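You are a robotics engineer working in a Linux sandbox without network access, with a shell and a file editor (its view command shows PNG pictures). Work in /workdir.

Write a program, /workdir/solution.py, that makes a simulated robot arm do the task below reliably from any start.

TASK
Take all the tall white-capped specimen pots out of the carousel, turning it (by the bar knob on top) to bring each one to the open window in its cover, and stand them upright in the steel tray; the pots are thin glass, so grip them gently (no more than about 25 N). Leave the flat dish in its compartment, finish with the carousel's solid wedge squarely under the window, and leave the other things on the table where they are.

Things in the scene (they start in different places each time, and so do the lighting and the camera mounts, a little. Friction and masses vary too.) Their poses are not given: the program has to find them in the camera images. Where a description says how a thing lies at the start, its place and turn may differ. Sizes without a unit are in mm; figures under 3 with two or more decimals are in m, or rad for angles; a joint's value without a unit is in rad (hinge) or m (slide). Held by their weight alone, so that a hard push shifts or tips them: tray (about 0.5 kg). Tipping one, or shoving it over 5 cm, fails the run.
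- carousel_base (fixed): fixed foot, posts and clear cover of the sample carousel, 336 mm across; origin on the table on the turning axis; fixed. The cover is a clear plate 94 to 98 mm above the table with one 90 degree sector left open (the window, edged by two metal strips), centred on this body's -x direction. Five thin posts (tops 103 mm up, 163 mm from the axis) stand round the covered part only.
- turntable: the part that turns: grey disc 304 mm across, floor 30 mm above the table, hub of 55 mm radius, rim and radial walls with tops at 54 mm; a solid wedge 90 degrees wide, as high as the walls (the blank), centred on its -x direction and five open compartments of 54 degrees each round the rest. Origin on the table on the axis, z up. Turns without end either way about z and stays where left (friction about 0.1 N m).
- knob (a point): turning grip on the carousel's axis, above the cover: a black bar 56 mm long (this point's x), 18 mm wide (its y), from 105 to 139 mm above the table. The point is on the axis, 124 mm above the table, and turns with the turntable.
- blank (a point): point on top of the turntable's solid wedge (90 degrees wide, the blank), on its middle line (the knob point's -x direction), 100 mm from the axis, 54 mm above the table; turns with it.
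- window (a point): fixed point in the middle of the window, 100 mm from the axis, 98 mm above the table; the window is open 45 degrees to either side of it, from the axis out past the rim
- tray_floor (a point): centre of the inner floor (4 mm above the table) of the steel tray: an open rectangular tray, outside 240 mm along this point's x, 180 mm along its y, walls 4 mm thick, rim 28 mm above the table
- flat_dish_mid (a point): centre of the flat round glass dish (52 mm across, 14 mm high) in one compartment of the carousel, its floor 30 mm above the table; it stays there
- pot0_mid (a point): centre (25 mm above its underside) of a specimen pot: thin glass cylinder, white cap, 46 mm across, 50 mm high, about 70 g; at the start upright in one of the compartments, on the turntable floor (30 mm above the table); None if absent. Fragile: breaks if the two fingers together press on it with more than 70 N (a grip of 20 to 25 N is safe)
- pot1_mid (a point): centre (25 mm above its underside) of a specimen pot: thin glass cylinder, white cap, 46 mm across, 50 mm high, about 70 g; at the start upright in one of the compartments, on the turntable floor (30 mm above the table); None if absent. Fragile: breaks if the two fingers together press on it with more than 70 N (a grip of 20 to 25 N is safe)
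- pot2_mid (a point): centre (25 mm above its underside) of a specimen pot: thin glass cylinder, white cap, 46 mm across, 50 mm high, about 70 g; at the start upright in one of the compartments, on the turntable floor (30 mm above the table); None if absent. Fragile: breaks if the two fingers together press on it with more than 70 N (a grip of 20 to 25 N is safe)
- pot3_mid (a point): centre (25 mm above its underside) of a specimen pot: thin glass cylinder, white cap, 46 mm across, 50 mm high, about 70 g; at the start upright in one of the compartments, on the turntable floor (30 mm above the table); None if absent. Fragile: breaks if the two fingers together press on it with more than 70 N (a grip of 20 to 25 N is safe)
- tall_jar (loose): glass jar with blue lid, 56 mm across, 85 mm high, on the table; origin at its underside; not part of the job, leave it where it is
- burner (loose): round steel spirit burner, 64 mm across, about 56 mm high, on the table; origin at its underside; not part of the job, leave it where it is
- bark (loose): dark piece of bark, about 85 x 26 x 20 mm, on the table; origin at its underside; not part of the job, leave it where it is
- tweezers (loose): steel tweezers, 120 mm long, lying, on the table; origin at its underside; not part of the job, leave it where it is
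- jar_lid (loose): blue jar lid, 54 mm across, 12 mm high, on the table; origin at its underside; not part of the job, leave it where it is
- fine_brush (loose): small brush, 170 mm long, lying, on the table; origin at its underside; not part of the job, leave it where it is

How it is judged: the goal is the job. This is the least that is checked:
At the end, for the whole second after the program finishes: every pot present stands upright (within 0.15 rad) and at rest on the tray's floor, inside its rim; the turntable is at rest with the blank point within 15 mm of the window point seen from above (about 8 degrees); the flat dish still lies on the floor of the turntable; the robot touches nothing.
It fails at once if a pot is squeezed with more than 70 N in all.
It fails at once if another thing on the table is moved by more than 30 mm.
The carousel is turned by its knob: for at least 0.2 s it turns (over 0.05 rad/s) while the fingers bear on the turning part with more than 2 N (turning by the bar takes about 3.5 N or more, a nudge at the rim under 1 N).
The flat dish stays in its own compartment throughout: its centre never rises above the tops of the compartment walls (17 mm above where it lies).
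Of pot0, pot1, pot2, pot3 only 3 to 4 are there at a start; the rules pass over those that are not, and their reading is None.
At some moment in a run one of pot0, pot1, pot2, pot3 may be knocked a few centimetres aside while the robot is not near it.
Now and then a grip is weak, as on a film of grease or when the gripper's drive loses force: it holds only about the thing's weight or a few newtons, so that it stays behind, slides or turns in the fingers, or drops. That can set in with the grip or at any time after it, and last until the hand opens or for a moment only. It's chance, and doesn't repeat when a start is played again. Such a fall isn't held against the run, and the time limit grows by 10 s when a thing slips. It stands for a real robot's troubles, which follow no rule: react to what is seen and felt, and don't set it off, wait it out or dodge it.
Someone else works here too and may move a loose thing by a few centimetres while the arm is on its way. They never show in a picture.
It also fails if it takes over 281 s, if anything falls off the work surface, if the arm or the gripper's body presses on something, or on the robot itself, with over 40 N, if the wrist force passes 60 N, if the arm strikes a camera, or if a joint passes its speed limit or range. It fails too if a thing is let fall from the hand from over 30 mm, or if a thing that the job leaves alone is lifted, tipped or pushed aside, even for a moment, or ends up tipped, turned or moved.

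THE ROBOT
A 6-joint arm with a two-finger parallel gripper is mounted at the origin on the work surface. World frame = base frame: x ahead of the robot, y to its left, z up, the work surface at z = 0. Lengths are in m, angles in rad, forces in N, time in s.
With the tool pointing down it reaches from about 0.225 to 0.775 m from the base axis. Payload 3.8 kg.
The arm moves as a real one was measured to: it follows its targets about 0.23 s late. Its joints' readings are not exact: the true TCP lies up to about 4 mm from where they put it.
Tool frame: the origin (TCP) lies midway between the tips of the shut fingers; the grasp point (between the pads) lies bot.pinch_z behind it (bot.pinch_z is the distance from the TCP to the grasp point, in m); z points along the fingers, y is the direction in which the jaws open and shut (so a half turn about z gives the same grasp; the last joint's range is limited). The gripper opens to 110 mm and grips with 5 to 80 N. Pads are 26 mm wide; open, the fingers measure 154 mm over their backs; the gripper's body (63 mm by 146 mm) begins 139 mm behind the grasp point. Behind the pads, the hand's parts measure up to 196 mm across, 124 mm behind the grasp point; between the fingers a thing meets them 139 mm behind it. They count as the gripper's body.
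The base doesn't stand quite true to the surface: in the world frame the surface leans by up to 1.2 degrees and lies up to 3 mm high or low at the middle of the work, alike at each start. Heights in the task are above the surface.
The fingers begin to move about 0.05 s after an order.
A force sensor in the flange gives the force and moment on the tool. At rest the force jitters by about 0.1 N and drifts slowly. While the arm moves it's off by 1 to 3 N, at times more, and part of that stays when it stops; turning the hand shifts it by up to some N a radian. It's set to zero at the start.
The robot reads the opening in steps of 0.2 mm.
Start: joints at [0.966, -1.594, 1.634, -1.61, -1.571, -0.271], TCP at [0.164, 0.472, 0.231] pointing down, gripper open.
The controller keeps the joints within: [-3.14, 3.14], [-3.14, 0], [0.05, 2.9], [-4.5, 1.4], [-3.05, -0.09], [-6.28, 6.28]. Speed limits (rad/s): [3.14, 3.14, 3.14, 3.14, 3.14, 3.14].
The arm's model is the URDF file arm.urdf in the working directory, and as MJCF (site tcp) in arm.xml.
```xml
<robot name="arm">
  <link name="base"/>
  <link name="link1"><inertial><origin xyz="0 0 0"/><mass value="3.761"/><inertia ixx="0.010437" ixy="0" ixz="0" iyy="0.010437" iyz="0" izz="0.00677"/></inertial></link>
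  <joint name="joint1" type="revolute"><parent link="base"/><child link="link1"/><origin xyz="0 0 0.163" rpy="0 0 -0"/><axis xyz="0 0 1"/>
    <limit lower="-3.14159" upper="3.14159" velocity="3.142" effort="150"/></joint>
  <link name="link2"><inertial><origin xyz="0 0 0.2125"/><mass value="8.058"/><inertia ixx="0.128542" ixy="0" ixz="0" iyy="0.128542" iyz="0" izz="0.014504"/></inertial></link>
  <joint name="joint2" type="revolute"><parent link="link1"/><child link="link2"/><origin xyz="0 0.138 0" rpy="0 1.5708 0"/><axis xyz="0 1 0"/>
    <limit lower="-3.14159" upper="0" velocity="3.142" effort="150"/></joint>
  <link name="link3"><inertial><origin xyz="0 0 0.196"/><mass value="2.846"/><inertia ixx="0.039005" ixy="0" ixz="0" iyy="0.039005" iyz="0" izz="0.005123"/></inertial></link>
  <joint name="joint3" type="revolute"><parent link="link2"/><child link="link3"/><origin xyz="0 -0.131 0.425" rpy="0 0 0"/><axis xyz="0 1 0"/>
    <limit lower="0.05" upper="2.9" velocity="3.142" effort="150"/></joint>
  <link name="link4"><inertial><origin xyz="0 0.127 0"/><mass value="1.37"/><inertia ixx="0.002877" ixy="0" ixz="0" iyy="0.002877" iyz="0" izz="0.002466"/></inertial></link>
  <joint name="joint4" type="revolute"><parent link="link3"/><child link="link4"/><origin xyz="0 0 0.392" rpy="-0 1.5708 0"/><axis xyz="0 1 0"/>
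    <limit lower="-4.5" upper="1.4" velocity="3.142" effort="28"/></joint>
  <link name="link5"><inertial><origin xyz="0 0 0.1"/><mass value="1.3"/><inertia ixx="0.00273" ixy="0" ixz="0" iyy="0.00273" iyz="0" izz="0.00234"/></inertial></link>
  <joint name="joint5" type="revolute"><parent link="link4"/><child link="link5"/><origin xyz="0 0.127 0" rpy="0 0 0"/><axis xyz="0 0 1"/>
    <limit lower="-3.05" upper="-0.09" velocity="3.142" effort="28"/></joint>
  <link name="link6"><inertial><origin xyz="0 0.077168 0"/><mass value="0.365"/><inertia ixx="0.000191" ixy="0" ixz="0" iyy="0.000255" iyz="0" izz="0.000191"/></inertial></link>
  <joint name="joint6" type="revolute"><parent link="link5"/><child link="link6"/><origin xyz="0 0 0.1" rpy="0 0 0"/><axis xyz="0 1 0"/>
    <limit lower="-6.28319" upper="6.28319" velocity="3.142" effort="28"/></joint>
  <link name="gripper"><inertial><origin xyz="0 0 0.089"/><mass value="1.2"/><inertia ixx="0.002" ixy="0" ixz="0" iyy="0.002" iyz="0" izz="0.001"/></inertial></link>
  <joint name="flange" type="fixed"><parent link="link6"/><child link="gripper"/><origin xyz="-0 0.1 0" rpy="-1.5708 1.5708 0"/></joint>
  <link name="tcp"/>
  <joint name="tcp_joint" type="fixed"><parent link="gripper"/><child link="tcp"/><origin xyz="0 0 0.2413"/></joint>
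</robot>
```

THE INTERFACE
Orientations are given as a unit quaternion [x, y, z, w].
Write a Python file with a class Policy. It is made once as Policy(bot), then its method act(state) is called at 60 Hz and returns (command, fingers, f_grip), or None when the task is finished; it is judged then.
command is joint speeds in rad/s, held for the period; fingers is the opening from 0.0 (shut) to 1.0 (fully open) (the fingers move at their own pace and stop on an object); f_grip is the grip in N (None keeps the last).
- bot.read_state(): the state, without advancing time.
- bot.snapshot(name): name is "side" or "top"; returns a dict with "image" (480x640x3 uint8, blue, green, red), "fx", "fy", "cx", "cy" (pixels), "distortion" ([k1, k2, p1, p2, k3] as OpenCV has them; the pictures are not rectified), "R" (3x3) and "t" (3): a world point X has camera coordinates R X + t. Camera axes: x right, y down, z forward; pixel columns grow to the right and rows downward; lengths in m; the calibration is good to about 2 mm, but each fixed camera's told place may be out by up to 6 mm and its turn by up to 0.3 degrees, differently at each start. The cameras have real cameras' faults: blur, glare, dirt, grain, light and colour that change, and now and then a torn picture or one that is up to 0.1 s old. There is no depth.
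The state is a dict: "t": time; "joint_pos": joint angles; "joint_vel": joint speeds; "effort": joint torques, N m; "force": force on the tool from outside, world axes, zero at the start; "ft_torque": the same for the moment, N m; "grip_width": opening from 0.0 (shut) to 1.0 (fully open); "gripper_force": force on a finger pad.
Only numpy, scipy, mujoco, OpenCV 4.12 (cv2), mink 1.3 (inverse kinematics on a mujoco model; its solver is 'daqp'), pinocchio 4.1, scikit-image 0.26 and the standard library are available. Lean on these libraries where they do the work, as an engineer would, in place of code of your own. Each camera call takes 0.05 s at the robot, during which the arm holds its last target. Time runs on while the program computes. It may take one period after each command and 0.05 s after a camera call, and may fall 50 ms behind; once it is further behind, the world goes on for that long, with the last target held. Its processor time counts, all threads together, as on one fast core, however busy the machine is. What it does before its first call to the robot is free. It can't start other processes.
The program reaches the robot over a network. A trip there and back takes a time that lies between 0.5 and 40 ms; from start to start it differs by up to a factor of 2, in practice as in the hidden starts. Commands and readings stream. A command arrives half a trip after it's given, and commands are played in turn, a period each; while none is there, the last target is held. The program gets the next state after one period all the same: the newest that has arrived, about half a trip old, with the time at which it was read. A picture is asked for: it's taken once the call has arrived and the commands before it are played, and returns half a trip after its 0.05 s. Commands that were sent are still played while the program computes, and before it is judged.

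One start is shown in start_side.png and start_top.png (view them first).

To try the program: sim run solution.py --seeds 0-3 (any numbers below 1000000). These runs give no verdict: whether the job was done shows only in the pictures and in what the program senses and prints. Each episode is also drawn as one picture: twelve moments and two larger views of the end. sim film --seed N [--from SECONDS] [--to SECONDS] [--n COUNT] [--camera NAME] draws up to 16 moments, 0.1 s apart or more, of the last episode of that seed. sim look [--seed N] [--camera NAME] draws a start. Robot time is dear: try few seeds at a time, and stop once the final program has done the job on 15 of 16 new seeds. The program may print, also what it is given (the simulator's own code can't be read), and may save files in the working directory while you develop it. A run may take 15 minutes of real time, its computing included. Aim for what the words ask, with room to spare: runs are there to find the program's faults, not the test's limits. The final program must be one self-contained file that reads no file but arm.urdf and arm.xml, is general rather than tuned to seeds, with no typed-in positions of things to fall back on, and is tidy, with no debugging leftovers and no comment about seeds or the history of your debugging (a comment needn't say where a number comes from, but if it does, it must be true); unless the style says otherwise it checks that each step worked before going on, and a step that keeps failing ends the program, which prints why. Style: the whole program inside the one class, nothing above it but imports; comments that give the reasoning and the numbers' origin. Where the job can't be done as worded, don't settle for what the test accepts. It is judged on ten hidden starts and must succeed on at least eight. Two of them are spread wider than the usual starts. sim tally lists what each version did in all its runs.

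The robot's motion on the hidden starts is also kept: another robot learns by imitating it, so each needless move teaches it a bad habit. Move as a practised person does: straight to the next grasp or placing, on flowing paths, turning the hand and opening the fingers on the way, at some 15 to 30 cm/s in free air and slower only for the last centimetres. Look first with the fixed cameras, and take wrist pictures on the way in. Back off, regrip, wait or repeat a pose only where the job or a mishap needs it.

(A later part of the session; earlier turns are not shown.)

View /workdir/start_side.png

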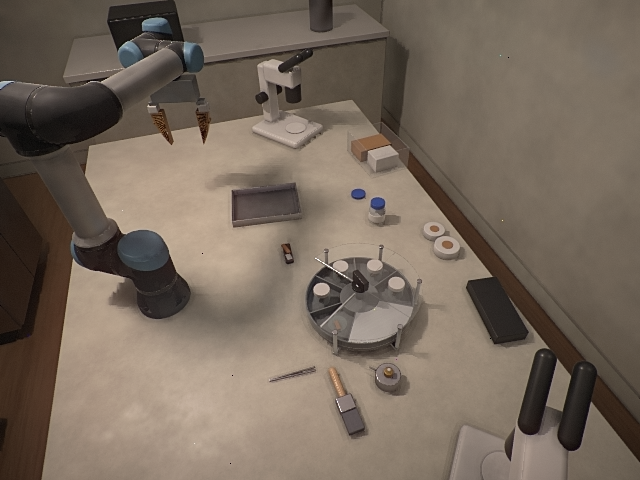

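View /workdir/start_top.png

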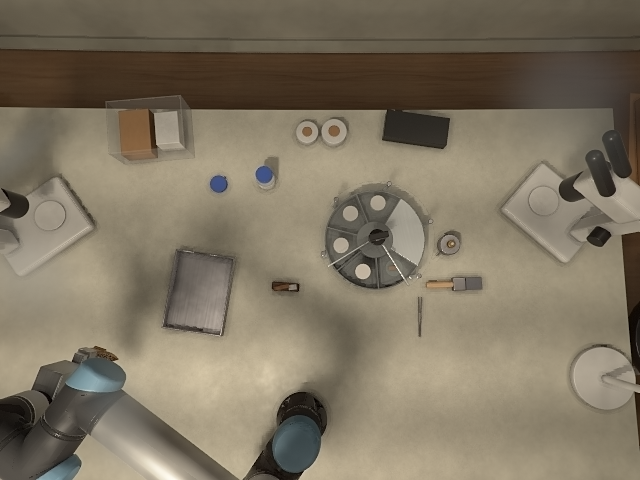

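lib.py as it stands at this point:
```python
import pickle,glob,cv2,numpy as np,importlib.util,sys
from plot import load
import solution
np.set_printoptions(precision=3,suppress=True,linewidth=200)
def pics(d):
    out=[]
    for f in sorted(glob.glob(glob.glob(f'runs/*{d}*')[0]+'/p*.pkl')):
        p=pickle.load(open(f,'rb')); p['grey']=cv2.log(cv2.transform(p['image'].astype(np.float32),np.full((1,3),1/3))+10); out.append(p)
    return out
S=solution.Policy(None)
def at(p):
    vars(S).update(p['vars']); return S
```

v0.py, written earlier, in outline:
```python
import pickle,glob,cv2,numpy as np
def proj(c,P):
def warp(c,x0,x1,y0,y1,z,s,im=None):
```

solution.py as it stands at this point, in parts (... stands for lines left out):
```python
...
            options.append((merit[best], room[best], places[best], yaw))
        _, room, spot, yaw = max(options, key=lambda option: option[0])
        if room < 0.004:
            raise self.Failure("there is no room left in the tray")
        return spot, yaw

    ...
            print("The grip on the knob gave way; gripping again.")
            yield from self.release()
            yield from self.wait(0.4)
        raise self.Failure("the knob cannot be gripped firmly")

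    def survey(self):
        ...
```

```bash
cd /workdir; cp solution.py v3.py; cat > solution.py <<'E'
import itertools

import cv2
import mink
import mujoco
import numpy as np
from scipy.optimize import linear_sum_assignment
from scipy.spatial.transform import Rotation
from skimage.feature import peak_local_max


class Policy:
    """Unloads the specimen pots from the carousel into the tray and leaves the wedge under the window.

    The job is one generator, job(), that act() advances by a control period. It sets self.pose
    (TCP x, y, z, the hand's yaw, its tilt about the jaw axis), self.opening and self.grip.
    All positions are in the frame of the work surface, so the task's heights apply as they are given.
    Sizes of the things and of the gripper are the task's unless a comment says otherwise.
    Picture scores are sums of saturating contrasts in log brightness, which makes them nearly independent
    of the lighting; their limits were set between what true and false matches scored in sample pictures.
    """

    DT = 1 / 60
    # The surface in the base frame (dz/dx, dz/dy, z at the base), from touching it at four points.
    # The task says that this is alike at each start.
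    SURFACE = (0.0040, 0.0190, 0.0013)
    STROKE = 0.110
    # Leaves 13 mm on either side of a pot and spans the knob's 59 mm diagonal, however that is turned.
    OPEN = 0.072
    # Grips: under the 25 N allowed, and a light one for making contact with something that cannot yield.
    GRIP, LIGHT_GRIP = 16.0, 7.0
    # Openings read while gripping (measured: the pads sink in a little).
    POT_WIDTH, BAR_WIDTH = 0.0434, 0.0166
    # Fingertips above a pot's underside: 4 mm over the walls of the compartments and of the tray alike.
    HOLD = 0.028
    TURNTABLE_FLOOR, TRAY_FLOOR, COVER = 0.030, 0.004, 0.098
    # Middles of the compartments, counted from the middle of the wedge: 45 + 27 degrees, then every 54.
    SLOTS = np.radians([72, 126, 180, 234, 288])
    # Caps scored 0.6 or more, empty compartments and the dish 0.35 or less.
    CAP_SEEN = 0.48

    class Failure(Exception):
        """A step that keeps failing; ends the program."""

    def __init__(self, bot):
        cv2.setNumThreads(1)
        self.bot = bot
        model = mujoco.MjModel.from_xml_path("arm.xml")
        self.target, self.actual = mink.Configuration(model), mink.Configuration(model)
        self.task = mink.FrameTask("tcp", "site", position_cost=1.0, orientation_cost=1.0)
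        slope_x, slope_y, height = self.SURFACE
        self.lean = Rotation.from_rotvec([slope_y, -slope_x, 0]).as_matrix()
        self.origin = np.array([0, 0, height])
        self.opening, self.grip = self.STROKE, self.GRIP
        # What is known of the scene; survey() fills it in.
        self.axis = self.tray = self.tray_yaw = self.window = self.blank = None
        self.pots = {}                   # compartment: (radius, bearing from the wedge) of its pot
        self.placed = np.zeros((0, 2))   # pots standing in the tray
        self.shift = {}                  # camera: where it sees a thing minus where the hand finds it
        self.certainty = np.eye(2)       # information matrix of self.axis; the cameras' share is 1
        self.script = self.job()

    def act(self, state):
        self.state = state
        self.actual.update(state["joint_pos"])
        frame = self.actual.get_transform_frame_to_world("tcp", "site").as_matrix()
        x_axis = frame[:3, 0] @ self.lean
        self.here = (frame[:3, 3] - self.origin) @ self.lean
        self.heading = np.arctan2(x_axis[1], x_axis[0])
        self.force = np.asarray(state["force"]) @ self.lean
        self.width = state["grip_width"] * self.STROKE
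        try:
            next(self.script)
        except StopIteration:
            return None
        except self.Failure as why:
            print(f"Stopped: {why}.")
            return None
        return self.joint_speeds(), self.opening / self.STROKE, self.grip

    # ------------------------------------------------------------------ the job

    def job(self):
        self.target.update(self.state["joint_pos"])
        self.pose = np.r_[self.here, self.heading, 0]
        self.lookout = self.pose.copy()
        self.survey()
        # A round is a pot or the last turn; twelve leave room for mishaps within the time limit.
        for _ in range(12):
            if self.pots:
                yield from self.unload(self.next_pot())
            elif (yield from self.shut_window()):
                print(f"Done: {len(self.placed)} pots stand in the tray and the wedge is under the window.")
                return
        raise self.Failure("the job is not finished after twelve rounds")

    def next_pot(self):
        """The first pot of the order that needs the least turning, the last turn to the wedge included."""
        def turning(order):
            stops = [self.window - self.blank] + [self.pots[k][1] for k in order] + [0]
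            return abs(self.wrap(np.diff(stops))).sum()
        return min(itertools.permutations(self.pots), key=turning)[0]

    def pot_place(self, k):
        radius, bearing = self.pots[k] + [0, self.blank]
        return self.axis + radius * self.unit(bearing), bearing

    def unload(self, k):
        """Brings the pot of compartment k to the window and takes it to the tray."""
        level = self.TURNTABLE_FLOOR + self.HOLD

        def in_reach(margin):
            return self.finger_room(*self.pot_place(k), level) > margin

        def approach():
            # The jaws open along the rim, which keeps the fingers away from the knob.
            xy, bearing = self.pot_place(k)
            return self.hop(xy, level, self.nearest_yaw(bearing, xy), 0.140, 0.135)

        path = None
        if in_reach(0.012):
            # No turn is needed. The pot may be knocked meanwhile, so look again on the way in.
            self.opening, planned, path = self.OPEN, self.pot_place(k)[0], approach()
            glance = np.flatnonzero(path[:, 2] > 0.150)[-1]
            yield from self.follow(path[:glance])
            self.track_carousel([self.picture("side")])
            path = path[glance:] if np.linalg.norm(self.pot_place(k)[0] - planned) < 0.005 else None
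        else:
            yield from self.turn_to_window(self.pots[k][1])
            self.track_carousel([self.picture("side")])
        if not in_reach(0.005):
            return
        yield from self.follow(approach() if path is None else path)
        if (yield from self.take_to_tray()):
            del self.pots[k]
            self.track_carousel(self.pictures())
            return
        print("A pot slipped from the fingers; looking for it.")
        if np.linalg.norm(self.pose[:2] - self.pot_place(k)[0]) < 0.04:
            # It has most likely stayed in its compartment, which the side camera sees under the raised hand.
            yield from self.line([*self.pose[:2], 0.170, *self.pose[3:]], 0.20)
            yield from self.arrive(0.005)
            if self.track_carousel([self.picture("side")])[k]:
                return
        del self.pots[k]
        yield from self.rescue()

    def shut_window(self):
        """Turns the wedge under the window; True if the pictures then show the whole job done."""
        yield from self.turn_to_window(0.0)
        top, side = self.pictures()
        self.track_carousel([side])
        # The hand lifts off the knob whatever the pictures show.
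        yield from self.line(self.pose + [0, 0, 0.055, 0, 0], 0.20)
        yield from self.arrive(0.010)
        seen = np.maximum(self.track_tray(top), self.track_tray(side, moves=False))
        if seen.min() < 0.33:
            print("A pot is no longer seen standing in the tray; looking for it.")
            self.placed = np.delete(self.placed, seen.argmin(), 0)
            yield from self.rescue()
            return False
        # 0.07 rad is half of the 8 degrees allowed.
        return abs(self.wrap(self.window - self.blank)) < 0.07

    # ------------------------------------------------------------------ the knob

    def turn_to_window(self, bearing):
        """Turns the carousel the short way until the given bearing (from the wedge) is mid-window."""
        angle = self.wrap(self.window - self.blank - bearing)
        yaw = self.nearest_yaw(self.blank, self.axis, then=angle)
        self.opening = self.OPEN
        # Fingertips 8 mm above the bar's foot; they come down only when clear of its top (139 mm).
        yield from self.follow(self.hop(self.axis, 0.113, yaw, 0.105, 0.147))
        for _ in range(4):
            yield from self.grip_knob()
            start, rest = self.pose[3], yaw + angle - self.pose[3]
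            # 1.3 rad/s swings the pots with 0.02 g; 16 periods more let the lagging arm catch up.
            for share in np.r_[self.ramp(abs(rest) / 1.3, 0.5), np.ones(16)]:
                if not self.firm(self.BAR_WIDTH, 0.003):
                    break
                self.ride_knob(start + share * rest)
                yield
            else:
                # The jaws stayed flat on the bar, so the turntable has turned as far as the hand.
                self.blank += angle
                yield from self.release()
                return
            print("The grip on the knob is weak; gripping again.")
            yield from self.release(0.4)
        raise self.Failure("the knob cannot be gripped firmly")

    def grip_knob(self):
        """Closes lightly, lets the hand settle on the bar, and only then grips hard."""
        yield from self.close(self.BAR_WIDTH, self.LIGHT_GRIP)
        for _ in range(45):
            self.ride_knob(self.pose[3])
            if self.width < self.BAR_WIDTH + 0.002 and np.linalg.norm(self.here - self.pose[:3]) < 0.001:
                break
            yield
        self.grip = self.GRIP
        for _ in range(20):
            if self.firm(self.BAR_WIDTH, 0.002):
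                break
            yield

    def ride_knob(self, yaw):
        """Keeps the hand on the bar without side force, and learns from the bar where the axis is.

        The cameras put the axis up to some 8 mm off. The gripped bar runs through it, so each reading is
        an equation for the axis across the bar; as the bar turns, least squares fixes both coordinates.
        """
        # The side force is taken from the moment, which drifts far less than the force reading does.
        # Measured on the knob: a lever of 0.335 m, and 25 N per mm between the joints' TCP and the bar.
        mx, my, _ = np.asarray(self.state["ft_torque"]) @ self.lean
        push = np.array([-my, mx]) / 0.335
        jaw = self.unit(self.heading + np.pi / 2)
        # If only one finger touches, the bar lies off the middle by half of the spare opening.
        spare = max(self.width - 0.018, 0) / 2 * np.tanh(push @ jaw / 4)
        bar = self.here[:2] + push / 25000 + spare * jaw
        if self.state["gripper_force"] > self.LIGHT_GRIP / 2:
            self.certainty += 10 * np.outer(jaw, jaw)
            self.move_axis(np.linalg.solve(self.certainty, 10 * jaw * (jaw @ (bar - self.axis))))
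        # Friction holds the hand where it is along the bar, so it has to circle the axis at that distance.
        goal = self.axis + (bar - self.axis) @ self.unit(self.heading) * self.unit(yaw)
        self.pose = np.r_[self.pose[:2] + 0.3 * (goal - self.pose[:2]), self.pose[2], yaw, 0]

    def move_axis(self, by):
        """Corrects the axis, and with it the cameras and all else that they have located."""
        self.axis, self.tray, self.placed = self.axis + by, self.tray + by, self.placed + by
        self.shift = {name: shift - by for name, shift in self.shift.items()}

    # ------------------------------------------------------------------ the pots

    def grasp(self, size):
        """Grips what is between the fingers; False if there is nothing."""
        opening = self.opening
        for _ in range(4):
            yield from self.close(size, self.GRIP)
            # While the grip builds up: a look at the tray, which the arm does not hide from here.
            self.track_tray(self.picture("top"))
            yield
            if self.dropped():
                return False
            if self.firm(size, 0.008):
                return True
            print("The grip on the pot is weak; gripping again.")
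            yield from self.release(0.25, opening)
        raise self.Failure("a pot cannot be gripped firmly")

    def dropped(self):
        """True once the fingers have closed past the pot; they then open at once, so as not to land on it."""
        if self.width < self.POT_WIDTH - 0.004:
            self.opening = self.OPEN
            return True
        return False

    def take_to_tray(self, clear=0.130):
        """Grips the upright pot between the fingers and stands it in the tray; False if it is lost.

        At the default height the pot's underside is level with the posts' tops as it starts sideways.
        """
        start, opening, level = self.pose.copy(), self.opening, self.TRAY_FLOOR + self.HOLD + 0.001
        for _ in range(4):
            yield from self.arrive(0.006)
            if not (yield from self.grasp(self.POT_WIDTH)):
                return False
            spot, yaw = self.choose_spot()
            if np.linalg.norm(np.linspace(start[:2], spot, 40) - self.axis, axis=1).min() < 0.070:
                clear = max(clear, 0.165)   # the way leads past the knob: lift the pot over it
            path = self.hop(spot, level, yaw, clear, 0.125)
            leave = np.argmax(np.linalg.norm(path[:, :2] - start[:2], axis=1) > 0.012)
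            if (yield from self.follow(path[:leave], lambda: not self.firm(self.POT_WIDTH, 0.008))):
                break
            if self.dropped():
                return False
            print("The grip gave way in lifting; setting the pot back to grip it again.")
            if not (yield from self.set_down(start, 0.10)):
                return False
            yield from self.release(0.25, opening)
            yield from self.line(start, 0.10)
        else:
            raise self.Failure("the grip on a pot keeps giving way")
        # The tray or a pot in it may have been moved while the arm was on its way: look once more,
        # as late as the carried pot still passes over those in the tray (TCP at 82 mm).
        glance = np.flatnonzero(path[:, 2] > 0.105)[-1]
        if not (yield from self.follow(path[leave:glance], self.dropped)):
            return False
        self.track_tray(self.picture("side"))
        rest = path[glance:]
        if self.pot_room(spot, yaw) < 0.012:
            spot, yaw = self.choose_spot(near=spot)
            rest = self.hop(spot, level, yaw, 0.088, 0.088)
        if not (yield from self.follow(rest, self.dropped)):
            return False
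        # A pot that has slid down in the fingers lands early; under a light grip it just slides back.
        self.grip = self.LIGHT_GRIP
        yield from self.arrive(0.002, self.dropped)
        if self.dropped():
            return False
        self.placed = np.vstack([self.placed, spot])
        yield from self.release()
        return True

    def set_down(self, pose, speed):
        """Lowers the held pot to the pose, or until it is felt to land; False if it is lost."""
        self.grip = self.LIGHT_GRIP
        before = self.force[2]

        def stop():
            return self.dropped() or self.force[2] - before > 7   # twice the reading's error in motion
        yield from self.line(pose, speed, stop)
        yield from self.arrive(0.0015, stop)
        if stop():
            self.pose = np.r_[self.pose[:2], max(self.pose[2], self.here[2]), self.pose[3:]]
        return not self.dropped()

    def choose_spot(self, near=None):
        """Place and yaw for the next pot in the tray: two rows of two, unless a pot is in the way."""
        places = self.tray + self.grid(0.12, 0.004).reshape(-1, 2)
        places = places[self.wall_gap(places) > 0.023]
        off_pattern = np.linalg.norm(abs(self.in_tray_frame(places)) - [0.060, 0.040], axis=-1)
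        # The far places are filled first; a change of plan goes to the nearest free one.
        order = (-np.linalg.norm(places - self.axis, axis=-1) if near is None
                 else 5 * np.linalg.norm(places - near, axis=-1))
        options = []
        for quarter in (0, np.pi / 2):
            yaw = self.nearest_yaw(self.tray_yaw + quarter, self.tray)
            room = self.pot_room(places, yaw)
            merit = np.minimum(room, 0.018) - 0.1 * off_pattern - 0.01 * order - 0.003 * abs(yaw - self.pose[3])
            best = merit.argmax()
            options.append((merit[best], room[best], places[best], yaw))
        _, room, spot, yaw = max(options, key=lambda option: option[0])
        if room < 0.004:
            raise self.Failure("there is no room left in the tray")
        return spot, yaw

    # ------------------------------------------------------------------ a dropped pot

    def rescue(self):
        """Finds a lost pot and works it, a step for each look, back into the tray or its compartment."""
        for _ in range(7):
            # From the start pose the arm hides nothing and casts the shadows of the first pictures.
            xy, z, yaw = self.lookout[:2], self.lookout[2], self.lookout[3]
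            yield from self.follow(self.hop(xy, z, self.nearest_yaw(yaw, xy), 0.150, z - 0.020))
            yield from self.arrive(0.002)
            pics = self.pictures()
            self.track_tray(pics[0])
            back = [k for k in np.flatnonzero(self.track_carousel(pics)) if k not in self.pots]
            if back:
                self.pots[back[0]] = self.find_caps(pics)[back[0], 1:]
                return
            found = self.find_stray(pics)
            if found is None:
                continue
            score, xy, floor, axis = found
            upright = axis[2] > 0
            # A pot leaning on the tray's wall can pass for upright, but scores less and lies close to it.
            if upright and floor == self.TRAY_FLOOR and score > 0.9 and self.wall_gap(xy) > 0.027:
                self.placed = np.vstack([self.placed, xy])
                return
            yaw, depth, self.opening, size = self.choose_hold(xy, floor, axis)
            high = max(0.165, floor + 0.070)
            yield from self.follow(self.hop(xy, floor + depth, yaw, high, high - 0.020))
            if upright:
                if (yield from self.take_to_tray(high)):
                    return
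            else:
                spot = self.free_spot(pics[0])
                yield from self.arrive(0.004)
                if (yield from self.grasp(size)):
                    yield from self.turn_over(spot, axis, depth, high)
        raise self.Failure("a dropped pot could not be found or brought back")

    def choose_hold(self, xy, floor, axis):
        """Yaw, fingertip height above the floor, opening and expected width for taking up a dropped pot."""
        if axis[2]:
            holds = [(yaw, self.HOLD, self.POT_WIDTH, 0) for yaw in np.radians(np.arange(0, 180, 15))]
        else:
            # Across a lying pot the fingers must reach below its middle. Where that is cramped, its flat
            # ends can be gripped higher up, to move it to a free place first.
            along = np.arctan2(axis[1], axis[0])
            holds = [(along, 0.009, self.POT_WIDTH, 0.002), (along + np.pi / 2, self.HOLD, 0.048, 0)]
        clutter = self.clutter_gap(self.first_pics[0])
        options = []
        for (yaw, depth, size, bonus), spare in itertools.product(holds, (0.029, 0.018)):
            room = self.finger_room(xy, yaw, floor + depth, size + spare)
            # Shadows count as clutter too, so clutter only weighs against a hold and does not forbid it.
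            low = min(clutter(xy + self.footprint(yaw, size + spare, 0.02)).min(), 0.008) if depth < self.HOLD else 0.008
            yaw = self.nearest_yaw(yaw, xy)
            merit = min(room, 0.008) + low / 2 + bonus + 0.05 * spare - 0.0002 * abs(yaw - self.pose[3])
            options.append((merit, room, yaw, depth, size + spare, size))
        _, room, *hold = max(options)
        if room < 0:
            raise self.Failure("a dropped pot lies where the fingers cannot get at it")
        return hold

    def free_spot(self, top):
        """A bare place on the table, with room behind it (seen from the base) for the tilted hand."""
        u = self.unit(np.radians(np.arange(-66, 67, 3)))[:, None, None]
        lanes = ((np.array([0.35, 0.39, 0.43])[:, None] + [0, 0.1, 0.2])[..., None] * u).reshape(-1, 3, 2)
        gaps = np.min([self.clutter_gap(top)(lanes), self.clutter_gap(self.first_pics[0])(lanes),
                       -self.wall_gap(lanes), np.linalg.norm(lanes - self.axis, axis=-1) - 0.2], axis=(0, 2))
        best = np.argmax(np.minimum(gaps, 0.09) - 0.03 * np.linalg.norm(lanes[:, 0] - self.tray, axis=1))
        if gaps[best] < 0.045:
            raise self.Failure("there is no free place on the table to stand a toppled pot up")
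        return lanes[best, 0]

    def turn_over(self, spot, axis, depth, high):
        """Sets the held pot down at the spot a step nearer to upright.

        The hand tilts by 65 degrees, which leaves its body 60 mm above the table. A lying pot is then
        25 degrees off upright, well within its tipping angle of 43, and settles on its base when let go;
        one that is upside down comes to lie. A pot held by its ends is only laid down.
        """
        lengthwise = axis[:2] @ self.unit(self.pose[3])
        if not axis[2] and abs(lengthwise) < 0.5:
            if (yield from self.follow(self.hop(spot, depth + 0.008, self.nearest_yaw(self.pose[3], spot), high, 0.125),
                                       self.dropped)):
                yield from self.set_down(self.pose - [0, 0, 0.008, 0, 0], 0.02)
                yield from self.release(0.3)
            return
        # The hand leans away from the base, where the wrist stays high and clear of the forearm.
        outward, sign = np.arctan2(spot[1], spot[0]), -1 if lengthwise > 0 else 1
        yaw = self.nearest_yaw(outward + (sign < 0) * np.pi, spot, period=2 * np.pi)
        if not (yield from self.follow(self.hop(spot, 0.110, yaw, high, 0.125), self.dropped)):
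            return
        tilt = np.radians(65)
        back = np.r_[np.sin(tilt) * self.unit(outward), np.cos(tilt), 0, 0]
        # Standing on its edge the pot has its centre 32 mm up; that centre is 24 mm - depth behind the TCP.
        down = np.r_[spot, 0.032, yaw, sign * tilt] - (0.024 - depth) * back
        if (yield from self.line(down + [0, 0, 0.010, 0, 0], 0.15, self.dropped)):
            yield from self.arrive(0.002, self.dropped)
            yield from self.set_down(down - [0, 0, 0.004, 0, 0], 0.012)
            yield from self.release(0.6)
        yield from self.line(self.pose + 0.06 * back + [0, 0, 0.02, 0, 0], 0.15)
        yield from self.line([*self.pose[:2], 0.170, yaw, 0], 0.20)

    # ------------------------------------------------------------------ clearances

    def in_tray_frame(self, xy):
        return (xy - self.tray) @ self.unit(self.tray_yaw + np.array([0, np.pi / 2])).T

    def wall_gap(self, xy):
        """Distance to the tray's inner walls, negative outside them."""
        return (np.array([0.116, 0.086]) - abs(self.in_tray_frame(xy))).min(-1)

    def footprint(self, yaw, opening, height):
        """Points of the two fingers' cross-section at a height above their tips, from the TCP.

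        The fingers taper; 5 mm at the tip and 22 mm some 80 mm up is a generous estimate of their thickness.
        """
        inner, outer = opening / 2, opening / 2 + 0.005 + 0.22 * height
        corners = np.array(list(itertools.product((-0.013, 0, 0.013), (-outer, -inner, inner, outer))))
        return corners @ self.unit(yaw + np.array([0, np.pi / 2]))

    def finger_room(self, xy, yaw, tips, opening=OPEN):
        """Least gap between the fingers, their tips at the given height, and the carousel, tray and pots in it."""
        def radius(p):
            return np.linalg.norm(p - self.axis, axis=-1)

        def cover(p):
            x, y = np.moveaxis(p - self.axis, -1, 0)
            inside_window = np.maximum(np.pi / 4 - abs(self.wrap(np.arctan2(y, x) - self.window)), -np.pi / 2)
            return np.maximum(radius(p) - 0.170, radius(p) * np.sin(inside_window))

        def turntable(p):
            return radius(p) - 0.154 if tips < self.TURNTABLE_FLOOR else np.minimum(0.148 - radius(p), radius(p) - 0.055)

        obstacles = [(0.139, lambda p: radius(p) - 0.030), (0.103, cover), (0.054, turntable),
                     (0.028, lambda p: abs(self.wall_gap(p) + 0.002) - 0.002)]
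        obstacles += [(0.054, lambda p, pot=pot: np.linalg.norm(p - pot, axis=-1) - 0.023) for pot in self.placed]
        return np.min([gap(xy[..., None, :] + self.footprint(yaw, opening, top - tips)).min(-1)
                       for top, gap in obstacles if top > tips], axis=0)

    def pot_room(self, xy, yaw):
        """Least gap round a pot set down in the tray; the fingers are allowed 6 mm closer than the glass."""
        gaps = [self.wall_gap(xy) - 0.023, self.finger_room(xy, yaw, self.TRAY_FLOOR + self.HOLD) + 0.006]
        return np.min(gaps + [np.linalg.norm(xy - pot, axis=-1) - 0.046 for pot in self.placed], axis=0)

    # ------------------------------------------------------------------ motion

    def joint_speeds(self):
        """Speeds that take the arm's target to self.pose within the period."""
        turn = self.lean @ Rotation.from_euler("xyz", [np.pi, self.pose[4], self.pose[3]]).as_matrix()
        self.task.set_target(mink.SE3.from_rotation_and_translation(
            mink.SO3.from_matrix(turn), self.lean @ self.pose[:3] + self.origin))
        speeds = mink.solve_ik(self.target, [self.task], self.DT, "daqp", 1e-8)
        speeds /= max(1.0, abs(speeds).max() / 2.6)   # the joints' limit is 3.14 rad/s
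        self.target.integrate_inplace(speeds, self.DT)
        return speeds

    def nearest_yaw(self, yaw, xy, then=0.0, period=np.pi):
        """The equivalent yaw nearest the present one that keeps joint 6 in range at xy, also after a turn."""
        def base_joint(p):   # the wrist lies 0.134 m beside the plane of the arm (arm.xml)
            return np.arctan2(p[1], p[0]) - np.arcsin(0.134 / np.linalg.norm(p))
        turns = self.wrap(yaw - self.pose[3], period) + period * np.arange(-2, 3)
        wrist = self.target.q[5] + base_joint(xy) - base_joint(self.pose[:2]) - turns
        return self.pose[3] + min(turns[np.maximum(abs(wrist), abs(wrist - then)) < 5.7], key=abs)

    def ramp(self, seconds, ease=0.35):
        """Shares of a move, a period apart: a steady speed with smooth ends, lasting seconds + ease."""
        speed = np.convolve(np.ones(max(1, round(seconds / self.DT))), np.hanning(round(ease / self.DT) + 2)[1:-1])
        return np.cumsum(speed) / speed.sum()

    def hop(self, xy, z, yaw, clear_out, clear_in):
        """Poses of one flowing arch, made of a rise, a crossing, a fall and a slow last 8 mm that overlap.

        The hand leaves its place (by 3 mm) only above clear_out, and is over the goal before it
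        sinks below clear_in.
        """
        start, top = self.pose, max(clear_out, clear_in) + 0.020
        across = np.r_[xy, min(top, start[2]), yaw, 0] - start
        up, down, up_axis = max(top - start[2], 0), top - z, np.eye(5)[2]
        slow = min(down, 0.008)
        rise, fall, creep = self.ramp(up / 0.22), self.ramp((down - slow) / 0.20, 0.4), self.ramp(slow / 0.03, 0.2)
        cross = self.ramp(max(np.linalg.norm(across[:3]) / 0.29, abs(across[3]) / 1.8), 0.5)
        sweep = cross * (np.linalg.norm(across[:2]) + 0.05 * abs(across[3]))   # the fingers are 50 mm off the axis
        t_cross = max(0, np.searchsorted(start[2] + up * rise, clear_out) - np.searchsorted(sweep, 0.003))
        t_over = t_cross + np.searchsorted(sweep, sweep[-1] - 0.003)
        t_fall = max(0, t_over - np.searchsorted(down * fall, top - clear_in))
        parts = [(0, rise, up * up_axis), (t_cross, cross, across), (t_fall, fall, (slow - down) * up_axis),
                 (t_fall + len(fall) - 16, creep, -slow * up_axis)]
        ticks = np.arange(max(t + len(shares) for t, shares, _ in parts))
        return start + sum(np.outer(np.interp(ticks - t, np.arange(len(shares)), shares, left=0), move)
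                           for t, shares, move in parts)

    def line(self, pose, speed, until=None):
        move = pose - self.pose
        seconds = max(np.linalg.norm(move[:3]) / speed, abs(move[4]) / 0.7)   # tilting swings the whole arm
        return (yield from self.follow(self.pose + np.outer(self.ramp(seconds), move), until))

    def follow(self, path, until=None):
        """Plays the poses; False if cut short by until()."""
        for pose in path:
            if until and until():
                return False
            self.pose = pose
            yield
        return True

    def arrive(self, within, until=None):
        """Waits for the lagging arm, for at most three times its lag."""
        for _ in range(42):
            if np.linalg.norm(self.here - self.pose[:3]) < within or (until and until()):
                return
            yield

    def wait(self, seconds):
        for _ in range(round(seconds / self.DT)):
            yield

    def close(self, size, force):
        """Shuts the fingers on a thing of the given width, at 80 mm/s when near it: left alone they strike it.

        The order ends 9 mm inside the thing. That gives the full force, and keeps the fingers
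        from shutting above a pot that slips out.
        """
        self.grip = force
        while self.opening > size - 0.009:
            self.opening -= (0.20 if self.opening > size + 0.018 else 0.08) * self.DT
            yield
        yield from self.wait(0.05)

    def firm(self, size, slack):
        return self.state["gripper_force"] > 0.6 * self.GRIP and abs(self.width - size) < slack

    def release(self, seconds=0.05, opening=OPEN):
        """Opens the fingers. They answer sooner than the arm does, so the next move need hardly wait."""
        self.opening, self.grip = opening, self.GRIP
        yield from self.wait(seconds)

    # ------------------------------------------------------------------ pictures

    @staticmethod
    def unit(angle):
        return np.stack([np.cos(angle), np.sin(angle)], -1)

    @staticmethod
    def wrap(angle, period=2 * np.pi):
        return (angle + period / 2) % period - period / 2

    @staticmethod
    def grid(half, step):
        """The xy offsets of the pixels of a plan()."""
        a = np.arange(-round(half / step), round(half / step) + 1) * step
        return np.stack(np.meshgrid(a, a), -1)

    @staticmethod
    def peak(score, places, share=0.85):
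        """Centroid of the top of a score map, which is finer than its pixels."""
        weight = np.maximum(score.ravel() - score.max() + (1 - share) * abs(score.max()), 0) + 1e-12
        return weight @ places.reshape(-1, 2) / weight.sum()

    def picture(self, name):
        """A snapshot with its log brightness, calibrated to the surface's frame."""
        pic = dict(self.bot.snapshot(name), name=name)
        pic["grey"] = cv2.log(cv2.transform(pic["image"].astype(np.float32), np.full((1, 3), 1 / 3)) + 10)
        pic["R"], pic["t"] = pic["R"] @ self.lean, pic["R"] @ self.origin + pic["t"]
        return pic

    def pictures(self):
        return [self.picture("top"), self.picture("side")]

    def plan(self, pic, centre, z, half, step, key="grey"):
        """The picture projected onto the level plane at height z, where things that high have their true shape."""
        n = round(half / step)
        corner = centre + self.shift[pic["name"]] - n * step
        to_camera = np.column_stack([pic["R"][:, :2] * step, pic["R"] @ [*corner, z] + pic["t"]])
        lens = np.array([[pic["fx"], 0, pic["cx"]], [0, pic["fy"], pic["cy"]], [0, 0, 1]])
        maps = cv2.initUndistortRectifyMap(lens, np.asarray(pic["distortion"]), np.linalg.inv(to_camera), np.eye(3),
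                                           (2 * n + 1, 2 * n + 1), cv2.CV_32FC1)
        return cv2.remap(pic[key], *maps, cv2.INTER_CUBIC, borderMode=cv2.BORDER_REPLICATE)

    @staticmethod
    def sample(view, step, offsets):
        """Values of a plan at an (n, m, 2) array of offsets from its centre."""
        pixels = (offsets / step + len(view) // 2).astype(np.float32)
        return cv2.remap(view, pixels, None, cv2.INTER_LINEAR, borderMode=cv2.BORDER_REPLICATE)

    def sampler(self, pic, centre, z, half):
        view = self.plan(pic, centre, z, half, 0.0015)
        return lambda offsets: self.sample(view, 0.0015, offsets)

    def edges(self, pic, centre, z, half, step=0.002, soft=0.02):
        """Gradients of a plan, scaled to nearly unit length where they exceed soft (log brightness per mm)."""
        view = cv2.GaussianBlur(self.plan(pic, centre, z, half, step), (0, 0), 0.75)
        gx, gy = (cv2.Sobel(view, -1, *order, scale=0.001 / (8 * step)) for order in ((1, 0), (0, 1)))
        size = cv2.magnitude(gx, gy) + soft
        return cv2.merge([gx / size, gy / size])

    def ring(self, radius, step, harmonic):
        """Filter kernels along a circle: cosine and sine of a multiple of its normal's direction."""
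        g = self.grid(radius + 0.006, step)
        weight = np.exp(-0.5 * ((np.linalg.norm(g, axis=-1) - radius) / 0.0018) ** 2)
        angle = harmonic * np.arctan2(g[..., 1], g[..., 0])
        return weight * np.cos(angle) / weight.sum(), weight * np.sin(angle) / weight.sum()

    def disc_map(self, pic, centre, z, half, step=0.002, radius=0.023, soft=0.02):
        """How well a bright disc (by default a cap) fits at each place; negative for a dark one."""
        gx, gy = cv2.split(self.edges(pic, centre, z, half, step, soft))
        cos, sin = self.ring(radius, step, 1)
        return -cv2.filter2D(gx, -1, cos) - cv2.filter2D(gy, -1, sin)

    def circle_map(self, pic, centre, z, half):
        """How well a cap's outline fits, be it brighter or darker: the tray's floor can outshine a cap."""
        gx, gy = cv2.split(self.edges(pic, centre, z, half, soft=0.006))
        cos, sin = self.ring(0.023, 0.002, 2)
        return cv2.filter2D(gx * gx - gy * gy, -1, cos) + cv2.filter2D(2 * gx * gy, -1, sin)

    def clutter_gap(self, top):
        """A function for the distance from table points to the nearest sharp edge in the picture."""
        strength = np.linalg.norm(self.edges(top, np.zeros(2), 0.010, 0.9, 0.005), axis=-1)
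        gap = 0.005 * cv2.distanceTransform(cv2.medianBlur(np.uint8(strength < 0.35), 3), cv2.DIST_L2, 5)
        return lambda xy: self.sample(gap, 0.005, xy.reshape(-1, 1, 2)).reshape(xy.shape[:-1])

    # ------------------------------------------------------------------ finding the carousel and the tray

    def survey(self):
        """Finds everything in a first pair of pictures; takes another pair if that is not convincing."""
        for _ in range(5):
            self.shift = {"top": np.zeros(2), "side": np.zeros(2)}
            pics = self.pictures()
            self.axis, axis_score = self.find_axis(pics[0])
            self.tray, self.tray_yaw, tray_score = self.find_tray(pics[0])
            self.register(pics)
            self.fit_tray(pics)
            self.window, window_score = self.find_window(pics)
            self.blank, blank_score = self.find_blank(pics)
            self.pots = {k: cap[1:] for k, cap in enumerate(self.find_caps(pics)) if cap[0] > self.CAP_SEEN}
            if (axis_score > 0.45 and tray_score > 0.7 and window_score > 2.6 and blank_score > 2.5
                    and len(self.pots) in (3, 4)):
                # The rim as each camera sees it now is the template for noticing that the tray has moved.
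                on_rim = abs(self.wall_gap(self.tray + self.grid(0.15, 0.002)) + 0.002) < 0.012
                self.rims = {p["name"]: self.edges(p, self.tray, 0.028, 0.15) * on_rim[..., None] for p in pics}
                self.first_pics = pics
                return
        raise self.Failure("the carousel, three or four pots and the tray cannot all be made out")

    def find_axis(self, top):
        """The dark turntable with the knob's black boss (24 mm radius in the pictures) at its centre."""
        mid, half, step = np.array([0.4, 0.0]), 0.62, 0.004   # the arm's reach ahead of the base
        rim = -self.disc_map(top, mid, 0.054, half, step, 0.152, 0.006)
        boss = -self.disc_map(top, mid, 0.110, half, step, 0.024, 0.03)
        score = rim + 0.5 * cv2.dilate(boss, np.ones((3, 3)))
        rough = mid + self.grid(half, step).reshape(-1, 2)[score.argmax()]
        # Refined on the edges of the rim and of the hub.
        at = self.sampler(top, rough, 0.054, 0.18)
        u, g = self.unit(np.radians(np.arange(0, 360, 3))), self.grid(0.012, 0.001).reshape(-1, 1, 2)
        fit = (np.tanh((at(g + 0.154 * u) - at(g + 0.150 * u)) / 0.15)
               + 0.7 * np.tanh(abs(at(g + 0.057 * u) - at(g + 0.053 * u)) / 0.1)).mean(1)
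        return rough + self.peak(fit, g, 0.9), score.max()

    def register(self, pics):
        """Makes the cameras agree on the caps, trusting the top one more for its steeper view.

        The caps are taken to be 78 mm up rather than 80, since their white sides show as well.
        """
        top, side = (np.maximum(self.disc_map(p, self.axis, 0.078, 0.18) - 0.25, 0) ** 2 for p in pics)
        match = cv2.matchTemplate(side, top[15:-15, 15:-15], cv2.TM_CCORR)
        self.shift["side"] = self.peak(match, self.grid(0.030, 0.002), 0.7)
        self.move_axis(0.3 * self.shift["side"])

    def find_window(self, pics):
        """Bearing of the window. In the pictures its strips are bright lines 2.5 mm outside its edges,
        and the posts stand every 60 degrees from it."""
        score, bearings = 0, np.radians(np.arange(360))
        for pic in pics:
            at = self.sampler(pic, self.axis, 0.099, 0.18)
            for side in (-1, 1):
                u = self.unit(bearings + side * np.pi / 4)[:, None]
                out = u[..., ::-1] * [-side, side]
                p = u * np.arange(0.035, 0.166, 0.003)[:, None] + 0.0025 * out
                ridge = at(p) - np.maximum(at(p - 0.0045 * out), at(p + 0.0045 * out))
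                score = score + np.tanh(np.maximum(ridge, 0) / 0.08).mean(1)
            at = self.sampler(pic, self.axis, 0.102, 0.18)
            p, u = 0.163 * self.unit(bearings)[:, None], self.unit(bearings[::30])
            post = np.tanh(np.percentile(abs(at(p + 0.009 * u) - at(p + 0.0035 * u)), 35, axis=1) / 0.08)
            score = score + np.mean([np.roll(post, k) for k in range(60, 360, 60)], 0)
        return bearings[score.argmax()], score.max()

    def find_blank(self, pics, near=None):
        """Bearing of the wedge: a light sector with edges at 45 degrees, and thin walls at 99 and 153."""
        score, bearings = 0, np.radians(np.arange(360))
        u = self.unit(bearings)[:, None]
        p, across = u * np.arange(0.062, 0.148, 0.003)[:, None], 0.004 * u[..., ::-1] * [-1, 1]
        for pic in pics:
            at = self.sampler(pic, self.axis, 0.054, 0.16)
            before, on, after = at(p - across), at(p), at(p + across)
            wall = np.tanh((on - (before + after) / 2) / 0.06).mean(1)
            rise = np.tanh((after - before) / 0.15).mean(1)
            light = np.percentile(on, 25, axis=1)
            light = np.tanh((light - np.median(light)) / 0.15)
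            # A fit that is out by whole compartments has a wall 9 degrees from its wedge's middle.
            score = (score + sum(np.roll(wall, k) for k in (-153, -99, 99, 153))
                     + np.roll(rise, 45) - np.roll(rise, -45)
                     + np.mean([np.roll(light, k) for k in range(-40, 41, 4)], 0)
                     - sum(np.roll(np.maximum(wall, abs(rise)), k) for k in (-9, 9)))
        if near is not None:
            score[abs(self.wrap(bearings - near)) > 0.4] = -np.inf   # under half a compartment
        return bearings[score.argmax()], score.max() / len(pics)

    def find_caps(self, pics):
        """For each compartment: score, radius and bearing (from the wedge) of the likeliest cap."""
        g = self.grid(0.16, 0.002)
        score = np.mean([self.disc_map(p, self.axis, 0.078, 0.16) for p in pics], 0)
        r = np.linalg.norm(g, axis=-1)
        band = (r > 0.072) & (r < 0.132)   # where a pot fits between hub and rim, with 5 mm to spare
        g, r, score = g[band], r[band], score[band]
        bearing, caps = np.arctan2(g[:, 1], g[:, 0]) - self.blank, []
        for slot in self.SLOTS:
            inside = abs(self.wrap(bearing - slot)) < np.radians(27) - np.arcsin(0.018 / r)
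            x, y = self.peak(score[inside], g[inside])
            caps.append((score[inside].max(), np.hypot(x, y), self.wrap(np.arctan2(y, x) - self.blank)))
        return np.array(caps)

    def track_carousel(self, pics):
        """Updates the turntable's angle and its pots; returns which compartments show a cap."""
        blank, score = self.find_blank(pics, near=self.blank)
        # The side camera alone is good to some 2 degrees, no better than what the hand has felt.
        if score > 2.0 and (len(pics) > 1 or abs(self.wrap(blank - self.blank)) > 0.06):
            self.blank = blank
        caps = self.find_caps(pics)
        seen = caps[:, 0] > self.CAP_SEEN
        self.pots = {k: caps[k, 1:] if seen[k] else old for k, old in self.pots.items()}
        return seen

    def find_tray(self, top):
        """Rough pose of the 240 x 180 mm rectangle within reach that has straight edges on all four sides."""
        mid, half, step = np.array([0.35, 0.0]), 0.72, 0.005
        view = cv2.GaussianBlur(self.plan(top, mid, 0.028, half, step), (0, 0), 0.6)
        places = mid + self.grid(half, step)
        in_reach, best = np.linalg.norm(places, axis=-1) < 0.8, (mid, 0.0, -1.0)
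        for yaw in range(0, 180, 6):
            turn = cv2.getRotationMatrix2D((len(view) // 2,) * 2, yaw, 1)
            turned = cv2.warpAffine(view, turn, view.shape, borderMode=cv2.BORDER_REPLICATE)
            gx, gy = abs(cv2.Sobel(turned, -1, 1, 0)), abs(cv2.Sobel(turned, -1, 0, 1))
            edge = (gx - gy) / (gx + gy + 0.25)
            # In 5 mm pixels: ends 33 long and 24 from the centre, flanks 45 long and 18 from it.
            ends = cv2.dilate(cv2.blur(edge, (1, 33)), np.ones((1, 3)))
            flanks = cv2.dilate(cv2.blur(-edge, (45, 1)), np.ones((3, 1)))
            sides = np.array([np.roll(ends, 24, 1), np.roll(ends, -24, 1),
                              np.roll(flanks, 18, 0), np.roll(flanks, -18, 0)])
            score = in_reach * cv2.warpAffine(sides.mean(0) + sides.min(0), turn, view.shape,
                                              flags=cv2.WARP_INVERSE_MAP | cv2.INTER_LINEAR)
            if score.max() > best[2]:
                best = places.reshape(-1, 2)[score.argmax()], np.radians(yaw), score.max()
        return best

    def fit_tray(self, pics):
        """Refines the pose on the rim's thin highlight, since the rough one may have caught the tray's shadow."""
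        offsets, fits = np.arange(-0.033, 0.033, 0.0015), []
        samplers = [self.sampler(p, self.tray, 0.028, 0.185) for p in pics]
        for yaw in self.tray_yaw + np.radians(np.arange(-6, 6.1, 1.5)):
            total, centre = 0, self.tray
            for angle, out, along in ((yaw, 0.118, 0.085), (yaw + np.pi / 2, 0.088, 0.115)):
                u, score = self.unit(angle), 0
                line = np.linspace(-along, along, 30)[:, None] * self.unit(angle + np.pi / 2)
                for at, side in itertools.product(samplers, (-1, 1)):
                    p = (offsets[:, None, None] + side * out) * u + line
                    on, outer, inner = at(p), at(p + side * 0.004 * u), at(p - side * 0.004 * u)
                    score = score + (np.tanh(np.maximum(on - np.maximum(outer, inner), 0) / 0.08)
                                     + 0.5 * np.tanh(np.maximum(on - inner, 0) / 0.15)).mean(1)
                total, centre = total + score.max(), centre + offsets[score.argmax()] * u
            fits.append((total, centre, yaw))
        _, self.tray, self.tray_yaw = max(fits, key=lambda fit: fit[0])

    def track_tray(self, pic, moves=True):
        """Follows the tray and the pots in it, if moves; returns how clearly each pot's cap is seen."""
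        rim = self.rims[pic["name"]]
        match = cv2.matchTemplate(self.edges(pic, self.tray, 0.028, 0.21), rim, cv2.TM_CCORR) / (rim ** 2).sum()
        moved = self.peak(match, self.grid(0.06, 0.002), 0.9)
        if moves and match.max() > 0.35 and np.linalg.norm(moved) > 0.004:
            self.tray, self.placed = self.tray + moved, self.placed + moved
        seen = np.zeros(len(self.placed))
        if not len(seen):
            return seen
        places = self.tray + self.grid(0.15, 0.002)
        score = np.maximum(self.disc_map(pic, self.tray, 0.052, 0.15), self.circle_map(pic, self.tray, 0.052, 0.15))
        peaks = tuple(peak_local_max(score * (self.wall_gap(places) > 0.014), 8, threshold_abs=0.3).T)
        places, score = places[peaks], score[peaks]
        # A faint cap confirms that a pot is where it was; it takes a clear one to believe that it has moved.
        apart = np.linalg.norm(self.placed[:, None] - places, axis=-1)
        gain = np.where(apart < 0.008, score, (apart < 0.075) * (score - 0.45)).clip(0)
        for i, j in zip(*linear_sum_assignment(gain, maximize=True)):
            if gain[i, j] > 0:
                seen[i] = score[j]
                if moves:
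                    self.placed[i] = places[j]
        return seen

    # ------------------------------------------------------------------ finding a dropped pot

    def find_stray(self, pics):
        """(score, xy, floor height, axis towards the cap) of the pot that is out of place, or None.

        A pot is fitted wherever both cameras show a change since the start. The best fit must be found
        again in new pictures, because a toppled pot may still be rolling.
        """
        self.mark_changes(pics)
        mid, fits = (self.axis + self.tray) / 2, []
        places = mid + self.grid(0.55, 0.005)
        radius, reach = np.linalg.norm(places - self.axis, axis=-1), np.linalg.norm(places, axis=-1)
        off_window = abs(self.wrap(np.arctan2(*(places - self.axis).T[::-1]).T - self.window))
        in_window = (radius < 0.14) & (off_window < 0.8)
        # What a pot can rest on: table or tray, a compartment, the hub or wedge, the cover.
        for floor, region, count in ((0.0, (radius > 0.165) & (reach > 0.23) & (reach < 0.8), 24),
                                     (self.TURNTABLE_FLOOR, in_window & (radius > 0.07), 3), (0.054, in_window, 3),
                                     (self.COVER, (radius < 0.17) & (off_window > 0.6), 10)):
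            change = np.prod([cv2.GaussianBlur(self.plan(p, mid, floor + 0.025, 0.55, 0.005, "change"), (0, 0), 2.4)
                              for p in pics], 0)
            for peak in peak_local_max(change * region, 4, threshold_abs=0.005, num_peaks=count):
                xy = places[tuple(peak)]
                fits.append(self.fit_pot(pics, xy, floor or self.TRAY_FLOOR * (self.wall_gap(xy) > 0), 0.024, 0.004, 20))
        if not fits:
            return None
        fits = [self.fit_pot(pics, xy, floor, 0.016, 0.002, 8) for _, xy, floor, _ in sorted(fits, key=lambda f: -f[0])[:4]]
        _, xy, floor, _ = max(fits, key=lambda fit: fit[0])
        pics = self.pictures()
        self.mark_changes(pics)
        again = self.fit_pot(pics, xy, floor, 0.016, 0.002, 8)
        return again if again[0] > 0.42 and np.linalg.norm(again[1] - xy) < 0.005 else None

    def mark_changes(self, pics):
        """Adds to each picture where it differs from the first one, leaving out the knob and the known pots."""
        known = [[*xy, 0.050] for xy in self.placed] + [[*self.pot_place(k)[0], 0.076] for k in self.pots]
        known += [[*self.axis, 0.105], [*self.axis, 0.130]]
        for pic, first in zip(pics, self.first_pics):
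            change = pic["grey"] - first["grey"]
            change = abs(cv2.GaussianBlur(change, (0, 0), 1) - cv2.GaussianBlur(change, (0, 0), 10))
            pic["fresh"] = np.tanh(cv2.GaussianBlur(cv2.dilate(change, np.ones((7, 7))), (0, 0), 2) / 0.04) ** 2
            for point in known:
                x, y, z = pic["R"] @ (np.r_[self.shift[pic["name"]], 0] + point) + pic["t"]
                pixel = round(pic["cx"] + pic["fx"] * x / z), round(pic["cy"] + pic["fy"] * y / z)
                cv2.circle(pic["fresh"], pixel, round(pic["fx"] * 0.028 / z), 0, -1)
            pic["change"] = np.tanh(change / 0.15) * pic["fresh"]

    def fit_pot(self, pics, xy, floor, half, step, degrees):
        """The upright, upside-down or lying pot near xy that best explains both pictures."""
        g = self.grid(half, step).reshape(-1, 1, 2)
        centre, best = np.r_[xy, floor + 0.024], (-np.inf,)
        views = [self.pot_evidence(p, centre) for p in pics]
        lying = [np.r_[self.unit(a), 0] for a in np.radians(np.arange(0, 360, degrees))]
        for axis in np.array([[0, 0, 1], [0, 0, -1], *lying], float):
            scores = []
            for pic, view in zip(pics, views):
                points, inward, specimen, hidden = self.pot_outline(pic, centre, axis)
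                gx, gy, brown, fresh = cv2.split(self.sample(view, 0.002, g + np.vstack([points, specimen])))
                normal = gx[:, :-1] * np.cos(inward) + gy[:, :-1] * np.sin(inward)
                along = gy[:, :-1] * np.cos(inward) - gx[:, :-1] * np.sin(inward)
                cap, face, glass = (fresh[:, :-1] * (normal ** 2 - along ** 2)).reshape(len(g), 3, -1).mean(2).T
                white = (fresh[:, :-1] * normal).reshape(len(g), 3, -1)[:, 0].mean(1)
                outline = 0.5 * cap + 0.25 * (face + glass + white)
                blot = outline - brown[:, -1].clip(0) if hidden else brown[:, -1].clip(-0.3) * fresh[:, -1]
                scores.append(outline + 0.3 * blot)
            score = (np.mean(scores, 0) + np.min(scores, 0)) / 2
            if score.max() > best[0]:
                best = score.max(), xy + g[score.argmax(), 0], floor, axis
        return best

    def pot_evidence(self, pic, centre):
        """A plan round centre with four layers: edges (two), compact dark brown blots, and change."""
        edges = self.edges(pic, centre[:2], centre[2], 0.09, soft=0.005)
        fresh, colour = (self.plan(pic, centre[:2], centre[2], 0.09, 0.002, key) for key in ("fresh", "image"))
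        blue, green, red = cv2.split(np.log(colour.astype(np.float32) + 10))
        brown = cv2.GaussianBlur(1.5 * red - 1.25 * (blue + green), (0, 0), 1.5)
        circle = np.round(9 * self.unit(np.arange(12) * np.pi / 6)).astype(int)
        around = np.sort([np.roll(brown, k, (0, 1)) for k in circle], 0)[-3]
        return np.dstack([edges, np.tanh((brown - around) / 0.35), fresh])

    def pot_outline(self, pic, centre, axis):
        """How a pot shows in the plan through its centre: points and inward directions of the outlines of its
        cap, the cap's nearer face and its glass; where its specimen is; and whether the cap hides that.

        In the pictures the cap is 12 mm deep and the specimen lies some 10 mm from the base.
        """
        ray = centre + np.r_[self.shift[pic["name"]], 0] + pic["R"].T @ pic["t"]

        def project(offsets):
            return offsets[..., :2] - offsets[..., 2:] * ray[:2] / ray[2]

        def outline(*circles):
            hull = cv2.convexHull(np.vstack(circles).astype(np.float32))[:, 0]
            loop = np.vstack([hull, hull[:1]])
            length = np.r_[0, np.cumsum(np.linalg.norm(np.diff(loop, axis=0), axis=1))]
            even = np.column_stack([np.interp(np.arange(32) * length[-1] / 32, length, c) for c in loop.T])
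            dx, dy = (np.roll(even, -1, 0) - np.roll(even, 1, 0)).T
            return even.astype(np.float32), np.arctan2(dx, -dy)

        circle = 0.0225 * self.unit(np.radians(np.arange(0, 360, 10))) @ np.linalg.svd(axis[None])[2][1:]
        lid, skirt, base = (project(circle + height * axis) for height in (0.025, 0.013, -0.025))
        facing, specimen = axis @ ray < 0, project(-0.015 * axis)
        parts = outline(lid, skirt), outline(lid if facing else skirt), outline(skirt, base)
        hidden = facing and cv2.pointPolygonTest(parts[0][0], tuple(specimen), True) > -0.002
        points, inward = (np.concatenate(part) for part in zip(*parts))
        return points, inward, specimen, hidden
E
python3 - <<'E'
h=open('harness.txt').read()
h=h.replace("s.pose, s.here","s.pose[:4], s.here").replace("'here','caps')","'here','pots')")
h+='''    def survey(s):
        super().survey(); print('SURVEY', s.axis, s.shift, np.degrees([s.window, s.blank]), list(s.pots), s.tray, s._n)
    def track_tray(s, pic, moves=True):
        t, p = s.tray.copy(), s.placed.copy(); r = super().track_tray(pic, moves)
        print('tray %.1f' % s.state['t'], pic['name'], ((s.tray - t) * 1e3).round(), (np.linalg.norm(s.placed - p, axis=1) * 1e3).round(), r.round(2)); return r
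    def track_carousel(s, pics):
        b = s.blank; r = super().track_carousel(pics)
        print('car %.1f' % s.state['t'], len(pics), np.degrees(s.wrap(s.blank - b)).round(1), r * 1, list(s.pots), np.degrees(s.wrap(s.blank - s.window)).round(1)); return r
    def find_stray(s, pics):
        r = super().find_stray(pics); print('STRAY %.1f' % s.state['t'], r); return r
    def choose_hold(s, *a):
        r = super().choose_hold(*a); print('HOLD', r); return r
    def free_spot(s, *a):
        r = super().free_spot(*a); print('SPOT', r); return r
'''
open('harness.txt','w').write(h)
d=open('drop.txt').read(); d=d[:d.index("    def job")]
open('drop.txt','w').write(d)
E
cat > off.py <<'E'
from lib import *
from v0 import D
import time
for d in D:
    class B:
        def snapshot(s,n): return d[n][1]
    s=solution.Policy(B()); s.pose=np.array([.164,.472,.22,-1.9,0]); s.target.update(d['st']['joint_pos']); t0=time.time(); s.survey(); P=s.first_pics
    t1=time.time(); b=s.find_blank(P); sp=[]
    for i in range(4):
        t2=time.time(); x,y=s.choose_spot(); t3=time.time(); sp.append((s.in_tray_frame(x)*1e3).round().tolist()+[round(np.degrees(s.wrap(y-s.tray_yaw,np.pi))),round(s.pot_room(x,y)*1e3)]); s.placed=np.vstack([s.placed,x])
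    print(np.degrees([s.window,s.blank]).round(),round(b[1],1),list(s.pots),s.free_spot(P[0]),sp,round(t1-t0,2),round(t3-t2,3))
E
python3 off.py
```

```text
Traceback (most recent call last):
  File "/workdir/off.py", line 10, in <module>
    t2=time.time(); x,y=s.choose_spot(); t3=time.time(); sp.append((s.in_tray_frame(x)*1e3).round().tolist()+[round(np.degrees(s.wrap(y-s.tray_yaw,np.pi))),round(s.pot_room(x,y)*1e3)]); s.placed=np.vstack([s.placed,x])
                        ~~~~~~~~~~~~~^^
  File "/workdir/solution.py", line 334, in choose_spot
    raise self.Failure("there is no room left in the tray")
solution.Policy.Failure: there is no room left in the tray
```

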